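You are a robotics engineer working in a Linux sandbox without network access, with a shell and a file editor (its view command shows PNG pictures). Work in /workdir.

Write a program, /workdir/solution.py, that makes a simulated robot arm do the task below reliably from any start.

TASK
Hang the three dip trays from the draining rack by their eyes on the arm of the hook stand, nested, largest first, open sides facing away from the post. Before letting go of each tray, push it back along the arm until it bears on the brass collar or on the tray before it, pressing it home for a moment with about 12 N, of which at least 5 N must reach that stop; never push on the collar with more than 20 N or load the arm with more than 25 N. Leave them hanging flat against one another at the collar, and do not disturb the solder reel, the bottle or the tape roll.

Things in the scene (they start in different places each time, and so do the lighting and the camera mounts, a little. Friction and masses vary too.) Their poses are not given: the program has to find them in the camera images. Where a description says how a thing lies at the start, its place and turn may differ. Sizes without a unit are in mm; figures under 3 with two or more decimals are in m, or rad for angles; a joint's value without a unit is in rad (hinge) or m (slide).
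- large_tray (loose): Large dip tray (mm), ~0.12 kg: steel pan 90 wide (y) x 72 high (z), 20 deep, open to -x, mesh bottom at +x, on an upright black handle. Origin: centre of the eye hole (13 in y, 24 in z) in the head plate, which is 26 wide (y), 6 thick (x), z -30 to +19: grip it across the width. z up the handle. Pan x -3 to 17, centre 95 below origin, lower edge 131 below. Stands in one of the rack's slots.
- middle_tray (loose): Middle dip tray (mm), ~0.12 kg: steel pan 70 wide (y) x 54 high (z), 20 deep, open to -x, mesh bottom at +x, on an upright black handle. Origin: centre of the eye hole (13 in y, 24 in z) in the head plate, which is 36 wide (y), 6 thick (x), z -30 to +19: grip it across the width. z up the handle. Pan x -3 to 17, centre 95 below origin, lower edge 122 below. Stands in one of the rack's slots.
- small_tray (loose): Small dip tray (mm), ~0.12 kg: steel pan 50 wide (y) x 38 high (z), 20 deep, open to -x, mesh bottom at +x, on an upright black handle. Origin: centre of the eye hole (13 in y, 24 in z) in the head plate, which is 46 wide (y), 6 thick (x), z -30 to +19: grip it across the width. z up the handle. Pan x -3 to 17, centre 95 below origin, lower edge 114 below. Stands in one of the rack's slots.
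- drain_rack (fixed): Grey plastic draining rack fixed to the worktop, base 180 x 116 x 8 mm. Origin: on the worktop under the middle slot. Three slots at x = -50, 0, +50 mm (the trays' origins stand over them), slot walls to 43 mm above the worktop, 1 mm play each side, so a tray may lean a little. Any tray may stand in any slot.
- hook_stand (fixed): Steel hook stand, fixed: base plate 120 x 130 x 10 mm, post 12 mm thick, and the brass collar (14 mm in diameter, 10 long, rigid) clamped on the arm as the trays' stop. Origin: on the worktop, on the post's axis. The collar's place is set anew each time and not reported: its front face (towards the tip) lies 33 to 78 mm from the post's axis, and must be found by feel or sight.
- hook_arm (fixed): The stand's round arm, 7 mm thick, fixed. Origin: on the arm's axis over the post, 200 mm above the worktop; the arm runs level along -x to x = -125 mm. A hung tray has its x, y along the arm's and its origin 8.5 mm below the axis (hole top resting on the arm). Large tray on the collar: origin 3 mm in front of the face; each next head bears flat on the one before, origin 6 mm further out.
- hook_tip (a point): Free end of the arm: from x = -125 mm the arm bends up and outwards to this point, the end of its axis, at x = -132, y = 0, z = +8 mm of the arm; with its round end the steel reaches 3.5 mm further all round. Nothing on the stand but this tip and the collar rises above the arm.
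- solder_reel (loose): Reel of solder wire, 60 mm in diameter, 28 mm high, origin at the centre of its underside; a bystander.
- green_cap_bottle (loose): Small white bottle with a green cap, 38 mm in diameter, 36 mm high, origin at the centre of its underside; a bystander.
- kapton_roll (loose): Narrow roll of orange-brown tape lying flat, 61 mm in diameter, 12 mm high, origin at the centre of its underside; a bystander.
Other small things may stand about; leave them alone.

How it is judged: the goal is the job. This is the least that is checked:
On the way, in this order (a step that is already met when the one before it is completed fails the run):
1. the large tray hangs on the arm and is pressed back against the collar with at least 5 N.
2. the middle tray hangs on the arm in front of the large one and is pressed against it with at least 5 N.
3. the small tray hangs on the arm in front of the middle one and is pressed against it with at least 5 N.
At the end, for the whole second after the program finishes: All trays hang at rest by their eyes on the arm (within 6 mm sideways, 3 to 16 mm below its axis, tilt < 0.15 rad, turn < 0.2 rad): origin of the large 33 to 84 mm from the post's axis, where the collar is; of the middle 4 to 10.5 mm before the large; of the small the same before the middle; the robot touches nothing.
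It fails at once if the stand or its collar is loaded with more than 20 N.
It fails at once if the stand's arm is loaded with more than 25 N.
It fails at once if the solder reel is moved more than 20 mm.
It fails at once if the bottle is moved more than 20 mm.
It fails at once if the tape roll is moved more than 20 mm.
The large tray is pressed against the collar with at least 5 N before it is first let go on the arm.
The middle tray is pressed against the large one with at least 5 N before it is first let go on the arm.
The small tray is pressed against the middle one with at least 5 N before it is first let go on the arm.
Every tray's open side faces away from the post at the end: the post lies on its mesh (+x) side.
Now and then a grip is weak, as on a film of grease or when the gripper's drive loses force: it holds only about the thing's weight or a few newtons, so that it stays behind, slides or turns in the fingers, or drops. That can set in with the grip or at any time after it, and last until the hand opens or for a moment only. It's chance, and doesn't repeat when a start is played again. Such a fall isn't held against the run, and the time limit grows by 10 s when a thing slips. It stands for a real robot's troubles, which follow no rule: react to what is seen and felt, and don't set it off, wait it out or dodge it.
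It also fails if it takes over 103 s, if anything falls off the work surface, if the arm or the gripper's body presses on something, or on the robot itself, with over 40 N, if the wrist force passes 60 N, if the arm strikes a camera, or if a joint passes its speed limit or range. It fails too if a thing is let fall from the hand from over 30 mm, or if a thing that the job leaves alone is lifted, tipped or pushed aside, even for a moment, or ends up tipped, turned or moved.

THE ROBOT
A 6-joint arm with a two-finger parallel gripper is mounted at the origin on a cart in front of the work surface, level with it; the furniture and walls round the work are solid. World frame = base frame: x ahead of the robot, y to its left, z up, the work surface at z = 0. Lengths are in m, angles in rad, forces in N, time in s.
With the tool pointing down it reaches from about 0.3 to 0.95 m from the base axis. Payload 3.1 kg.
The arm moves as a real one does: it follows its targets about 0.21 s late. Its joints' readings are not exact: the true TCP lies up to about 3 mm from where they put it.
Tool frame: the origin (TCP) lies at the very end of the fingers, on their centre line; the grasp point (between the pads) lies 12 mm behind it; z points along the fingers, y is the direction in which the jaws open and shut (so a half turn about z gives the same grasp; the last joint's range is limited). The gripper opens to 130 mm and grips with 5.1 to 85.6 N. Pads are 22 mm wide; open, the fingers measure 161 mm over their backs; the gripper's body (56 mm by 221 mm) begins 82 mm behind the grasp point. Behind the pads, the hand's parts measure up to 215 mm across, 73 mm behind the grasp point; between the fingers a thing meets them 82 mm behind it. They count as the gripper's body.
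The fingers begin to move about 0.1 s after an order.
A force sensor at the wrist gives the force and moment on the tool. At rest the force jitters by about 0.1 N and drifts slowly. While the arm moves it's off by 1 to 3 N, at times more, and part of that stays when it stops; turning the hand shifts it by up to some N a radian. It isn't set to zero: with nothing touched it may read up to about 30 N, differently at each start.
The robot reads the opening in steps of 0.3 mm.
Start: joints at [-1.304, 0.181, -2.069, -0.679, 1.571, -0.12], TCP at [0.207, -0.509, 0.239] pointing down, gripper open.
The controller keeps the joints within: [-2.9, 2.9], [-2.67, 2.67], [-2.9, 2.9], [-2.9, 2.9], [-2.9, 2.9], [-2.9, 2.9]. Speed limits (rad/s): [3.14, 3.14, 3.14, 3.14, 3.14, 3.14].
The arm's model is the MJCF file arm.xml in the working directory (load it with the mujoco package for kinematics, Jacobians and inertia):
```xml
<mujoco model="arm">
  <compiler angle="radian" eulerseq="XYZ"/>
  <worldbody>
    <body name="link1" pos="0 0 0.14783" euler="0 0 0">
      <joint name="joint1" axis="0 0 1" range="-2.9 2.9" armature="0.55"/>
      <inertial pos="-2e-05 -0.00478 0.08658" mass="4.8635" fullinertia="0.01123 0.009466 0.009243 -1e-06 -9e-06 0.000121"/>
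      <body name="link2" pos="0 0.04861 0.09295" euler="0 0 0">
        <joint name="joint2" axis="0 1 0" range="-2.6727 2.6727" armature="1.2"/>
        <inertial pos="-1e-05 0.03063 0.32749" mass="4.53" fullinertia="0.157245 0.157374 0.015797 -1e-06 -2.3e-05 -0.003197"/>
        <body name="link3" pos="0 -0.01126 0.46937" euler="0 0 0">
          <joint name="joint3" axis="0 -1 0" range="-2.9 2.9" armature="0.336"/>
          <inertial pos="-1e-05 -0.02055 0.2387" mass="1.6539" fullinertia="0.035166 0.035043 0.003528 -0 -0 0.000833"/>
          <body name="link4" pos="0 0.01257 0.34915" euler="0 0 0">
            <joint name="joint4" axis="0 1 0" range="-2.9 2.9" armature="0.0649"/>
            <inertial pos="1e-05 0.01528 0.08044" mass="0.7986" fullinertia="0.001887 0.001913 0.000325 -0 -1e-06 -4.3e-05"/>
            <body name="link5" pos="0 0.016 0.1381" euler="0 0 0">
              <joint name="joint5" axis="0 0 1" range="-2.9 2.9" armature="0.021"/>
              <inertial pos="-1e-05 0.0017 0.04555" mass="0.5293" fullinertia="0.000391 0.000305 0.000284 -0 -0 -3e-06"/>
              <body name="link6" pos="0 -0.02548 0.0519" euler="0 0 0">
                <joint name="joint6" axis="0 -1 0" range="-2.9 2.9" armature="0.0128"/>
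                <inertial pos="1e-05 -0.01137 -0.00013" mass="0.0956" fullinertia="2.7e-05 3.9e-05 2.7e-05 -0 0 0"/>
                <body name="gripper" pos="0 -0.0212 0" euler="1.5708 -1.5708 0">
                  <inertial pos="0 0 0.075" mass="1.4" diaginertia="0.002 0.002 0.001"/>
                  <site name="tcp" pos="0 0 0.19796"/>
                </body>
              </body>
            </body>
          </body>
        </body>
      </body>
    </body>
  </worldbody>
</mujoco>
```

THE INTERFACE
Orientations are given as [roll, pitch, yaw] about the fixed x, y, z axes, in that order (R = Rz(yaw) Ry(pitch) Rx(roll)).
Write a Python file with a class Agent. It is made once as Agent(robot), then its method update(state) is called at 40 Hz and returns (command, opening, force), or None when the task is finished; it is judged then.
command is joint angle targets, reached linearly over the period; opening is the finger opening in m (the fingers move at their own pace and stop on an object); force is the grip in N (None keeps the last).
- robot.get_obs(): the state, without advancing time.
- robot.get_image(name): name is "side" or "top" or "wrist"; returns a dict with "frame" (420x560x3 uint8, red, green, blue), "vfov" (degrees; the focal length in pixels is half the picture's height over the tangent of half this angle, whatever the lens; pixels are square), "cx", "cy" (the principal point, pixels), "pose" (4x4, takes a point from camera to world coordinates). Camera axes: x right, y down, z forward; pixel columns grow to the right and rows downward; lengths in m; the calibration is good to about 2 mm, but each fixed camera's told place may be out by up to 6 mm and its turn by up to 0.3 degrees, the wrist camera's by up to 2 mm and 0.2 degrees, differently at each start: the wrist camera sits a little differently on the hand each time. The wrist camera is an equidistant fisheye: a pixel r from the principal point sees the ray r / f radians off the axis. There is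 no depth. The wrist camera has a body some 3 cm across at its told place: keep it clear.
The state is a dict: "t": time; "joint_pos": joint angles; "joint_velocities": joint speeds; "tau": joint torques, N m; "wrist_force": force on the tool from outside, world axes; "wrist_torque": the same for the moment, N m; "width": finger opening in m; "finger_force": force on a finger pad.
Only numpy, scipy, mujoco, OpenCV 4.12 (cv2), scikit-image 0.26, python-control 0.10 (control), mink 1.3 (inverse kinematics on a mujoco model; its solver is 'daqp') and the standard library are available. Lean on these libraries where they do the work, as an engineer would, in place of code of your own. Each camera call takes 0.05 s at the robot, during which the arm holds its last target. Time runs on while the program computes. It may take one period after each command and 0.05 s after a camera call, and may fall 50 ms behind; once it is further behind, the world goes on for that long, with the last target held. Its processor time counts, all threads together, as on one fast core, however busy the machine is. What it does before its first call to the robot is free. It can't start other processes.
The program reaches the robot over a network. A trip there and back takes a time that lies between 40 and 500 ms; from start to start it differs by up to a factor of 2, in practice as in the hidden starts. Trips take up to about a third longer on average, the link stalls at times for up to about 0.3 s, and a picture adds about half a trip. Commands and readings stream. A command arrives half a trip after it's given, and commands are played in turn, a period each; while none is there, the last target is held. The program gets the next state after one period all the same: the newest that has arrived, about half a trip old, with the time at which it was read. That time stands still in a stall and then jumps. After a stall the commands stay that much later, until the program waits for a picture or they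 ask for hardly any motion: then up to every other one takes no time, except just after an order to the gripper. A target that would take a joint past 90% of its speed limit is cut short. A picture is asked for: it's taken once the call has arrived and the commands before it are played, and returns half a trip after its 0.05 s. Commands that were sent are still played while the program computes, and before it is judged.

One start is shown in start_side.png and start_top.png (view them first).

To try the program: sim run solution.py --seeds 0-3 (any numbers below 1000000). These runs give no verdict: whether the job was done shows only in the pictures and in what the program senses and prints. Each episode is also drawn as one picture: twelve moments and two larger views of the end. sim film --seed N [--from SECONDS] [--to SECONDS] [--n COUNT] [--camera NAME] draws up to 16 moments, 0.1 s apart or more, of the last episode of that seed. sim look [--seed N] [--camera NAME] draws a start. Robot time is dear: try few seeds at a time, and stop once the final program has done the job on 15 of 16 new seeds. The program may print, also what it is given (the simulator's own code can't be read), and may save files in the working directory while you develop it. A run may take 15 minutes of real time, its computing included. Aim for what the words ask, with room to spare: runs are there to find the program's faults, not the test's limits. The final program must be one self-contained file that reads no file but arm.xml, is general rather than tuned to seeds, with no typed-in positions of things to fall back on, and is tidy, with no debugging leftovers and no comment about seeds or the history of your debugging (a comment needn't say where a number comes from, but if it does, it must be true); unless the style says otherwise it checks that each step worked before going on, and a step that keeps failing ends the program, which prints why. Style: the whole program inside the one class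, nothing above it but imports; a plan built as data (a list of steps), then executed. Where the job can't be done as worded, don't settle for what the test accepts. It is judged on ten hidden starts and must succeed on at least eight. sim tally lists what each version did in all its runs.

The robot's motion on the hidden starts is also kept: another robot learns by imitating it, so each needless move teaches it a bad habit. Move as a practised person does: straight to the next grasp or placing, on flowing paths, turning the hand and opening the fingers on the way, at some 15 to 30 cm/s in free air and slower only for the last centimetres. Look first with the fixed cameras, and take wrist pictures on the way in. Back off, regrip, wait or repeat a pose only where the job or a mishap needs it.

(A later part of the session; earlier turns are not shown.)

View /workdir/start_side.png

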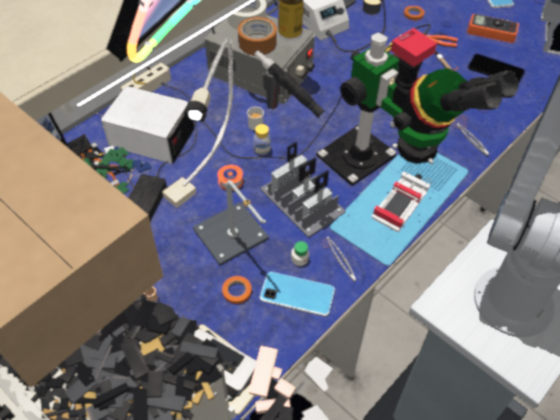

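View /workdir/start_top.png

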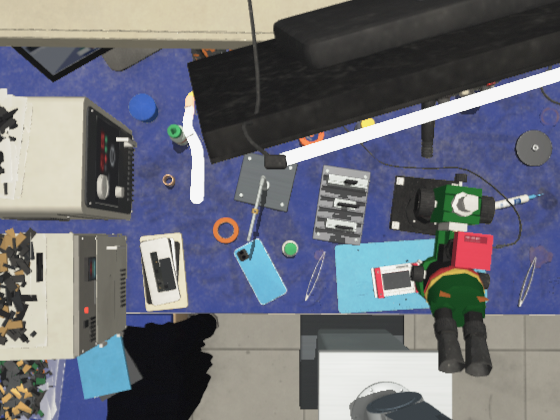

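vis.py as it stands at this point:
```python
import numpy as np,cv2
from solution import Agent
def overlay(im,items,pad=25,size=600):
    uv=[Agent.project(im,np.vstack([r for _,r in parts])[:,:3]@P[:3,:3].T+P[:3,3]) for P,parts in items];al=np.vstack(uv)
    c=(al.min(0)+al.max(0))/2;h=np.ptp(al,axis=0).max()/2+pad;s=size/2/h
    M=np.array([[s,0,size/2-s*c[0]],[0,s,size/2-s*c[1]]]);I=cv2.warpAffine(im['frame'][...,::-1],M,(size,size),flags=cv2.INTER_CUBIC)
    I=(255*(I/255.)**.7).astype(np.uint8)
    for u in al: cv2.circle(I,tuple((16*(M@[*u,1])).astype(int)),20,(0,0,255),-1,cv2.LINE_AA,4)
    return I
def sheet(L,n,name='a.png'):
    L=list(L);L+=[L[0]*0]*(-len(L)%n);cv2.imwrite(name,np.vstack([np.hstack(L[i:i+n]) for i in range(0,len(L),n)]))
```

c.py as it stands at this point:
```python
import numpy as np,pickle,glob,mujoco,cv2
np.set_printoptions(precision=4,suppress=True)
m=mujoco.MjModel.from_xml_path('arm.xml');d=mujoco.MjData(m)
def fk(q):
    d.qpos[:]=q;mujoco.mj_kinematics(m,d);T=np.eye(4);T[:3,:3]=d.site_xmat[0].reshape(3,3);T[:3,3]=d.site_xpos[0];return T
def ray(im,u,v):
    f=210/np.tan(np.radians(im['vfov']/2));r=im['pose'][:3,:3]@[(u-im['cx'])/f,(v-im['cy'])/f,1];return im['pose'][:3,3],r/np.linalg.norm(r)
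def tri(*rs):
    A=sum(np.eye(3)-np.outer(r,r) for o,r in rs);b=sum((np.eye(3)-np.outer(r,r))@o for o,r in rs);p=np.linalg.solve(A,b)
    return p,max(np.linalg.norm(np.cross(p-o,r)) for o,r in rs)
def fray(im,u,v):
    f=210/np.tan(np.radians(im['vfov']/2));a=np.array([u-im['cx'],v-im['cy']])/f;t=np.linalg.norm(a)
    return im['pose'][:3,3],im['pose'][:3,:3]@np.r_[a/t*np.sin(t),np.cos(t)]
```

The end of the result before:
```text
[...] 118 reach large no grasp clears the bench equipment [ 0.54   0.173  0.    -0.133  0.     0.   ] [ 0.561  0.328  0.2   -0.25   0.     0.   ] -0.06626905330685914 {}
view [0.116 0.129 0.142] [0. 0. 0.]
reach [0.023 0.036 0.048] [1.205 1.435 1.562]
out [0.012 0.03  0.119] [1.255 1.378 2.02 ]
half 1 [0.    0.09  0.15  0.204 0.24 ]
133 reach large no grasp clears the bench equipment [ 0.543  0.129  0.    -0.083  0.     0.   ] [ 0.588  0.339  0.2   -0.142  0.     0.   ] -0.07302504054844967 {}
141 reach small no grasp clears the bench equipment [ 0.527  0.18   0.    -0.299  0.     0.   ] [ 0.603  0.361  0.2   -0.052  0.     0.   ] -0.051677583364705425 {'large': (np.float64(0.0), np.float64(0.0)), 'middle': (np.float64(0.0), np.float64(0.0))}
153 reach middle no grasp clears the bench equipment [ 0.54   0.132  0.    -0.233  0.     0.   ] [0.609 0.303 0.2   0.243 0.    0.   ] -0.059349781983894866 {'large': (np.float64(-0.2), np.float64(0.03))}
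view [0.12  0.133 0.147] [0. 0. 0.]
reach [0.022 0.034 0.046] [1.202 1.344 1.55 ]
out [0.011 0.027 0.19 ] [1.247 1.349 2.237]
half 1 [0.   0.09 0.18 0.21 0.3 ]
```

```bash
cd /workdir; python - <<'E'
import pickle,numpy as np,cv2,itertools
from vis import *
from c import fk
a=Agent.__new__(Agent);out=[]
log,ims=pickle.load(open('data/e3.pkl','rb'))
for im in ims:
    im['fisheye']=True;eye=im['pose'][:3,3];A=np.array([.648,.27,.309]);B=np.array([.69,.21,.315]);rows=[a.rod_outline(A,B,.026,eye,10)]
    n=(eye-A)/np.linalg.norm(eye-A);u=np.cross(n,[0,0,1]);u/=np.linalg.norm(u);v=np.cross(n,u)
    rows.append(np.array([np.r_[A+.026*(u*np.cos(t)+v*np.sin(t)),0,0,0] for t in np.arange(0,6.28,.2)]))
    out.append(overlay(im,[(np.eye(4),[('',np.vstack(rows))])],15,480))
log,ims=pickle.load(open('data/e1.pkl','rb'));log,im2=pickle.load(open('data/e2.pkl','rb'))
for im in(ims[5],ims[10],im2[2],ims[11]):
    im['fisheye']=False;T=fk(im['st']['joint_pos']);eye=(np.linalg.inv(T)@im['pose'])[:3,3]
    out.append(overlay(im,[(T,[('',a.box_outline((-.028,-.1105,-.175),(.028,.1105,-.085),eye)),('',a.rod_outline(np.array([0,0,-.178]),np.array([0,0,-.285]),.035,eye,8))])],15,480))
sheet(out,4)
E
```

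View /workdir/a.png

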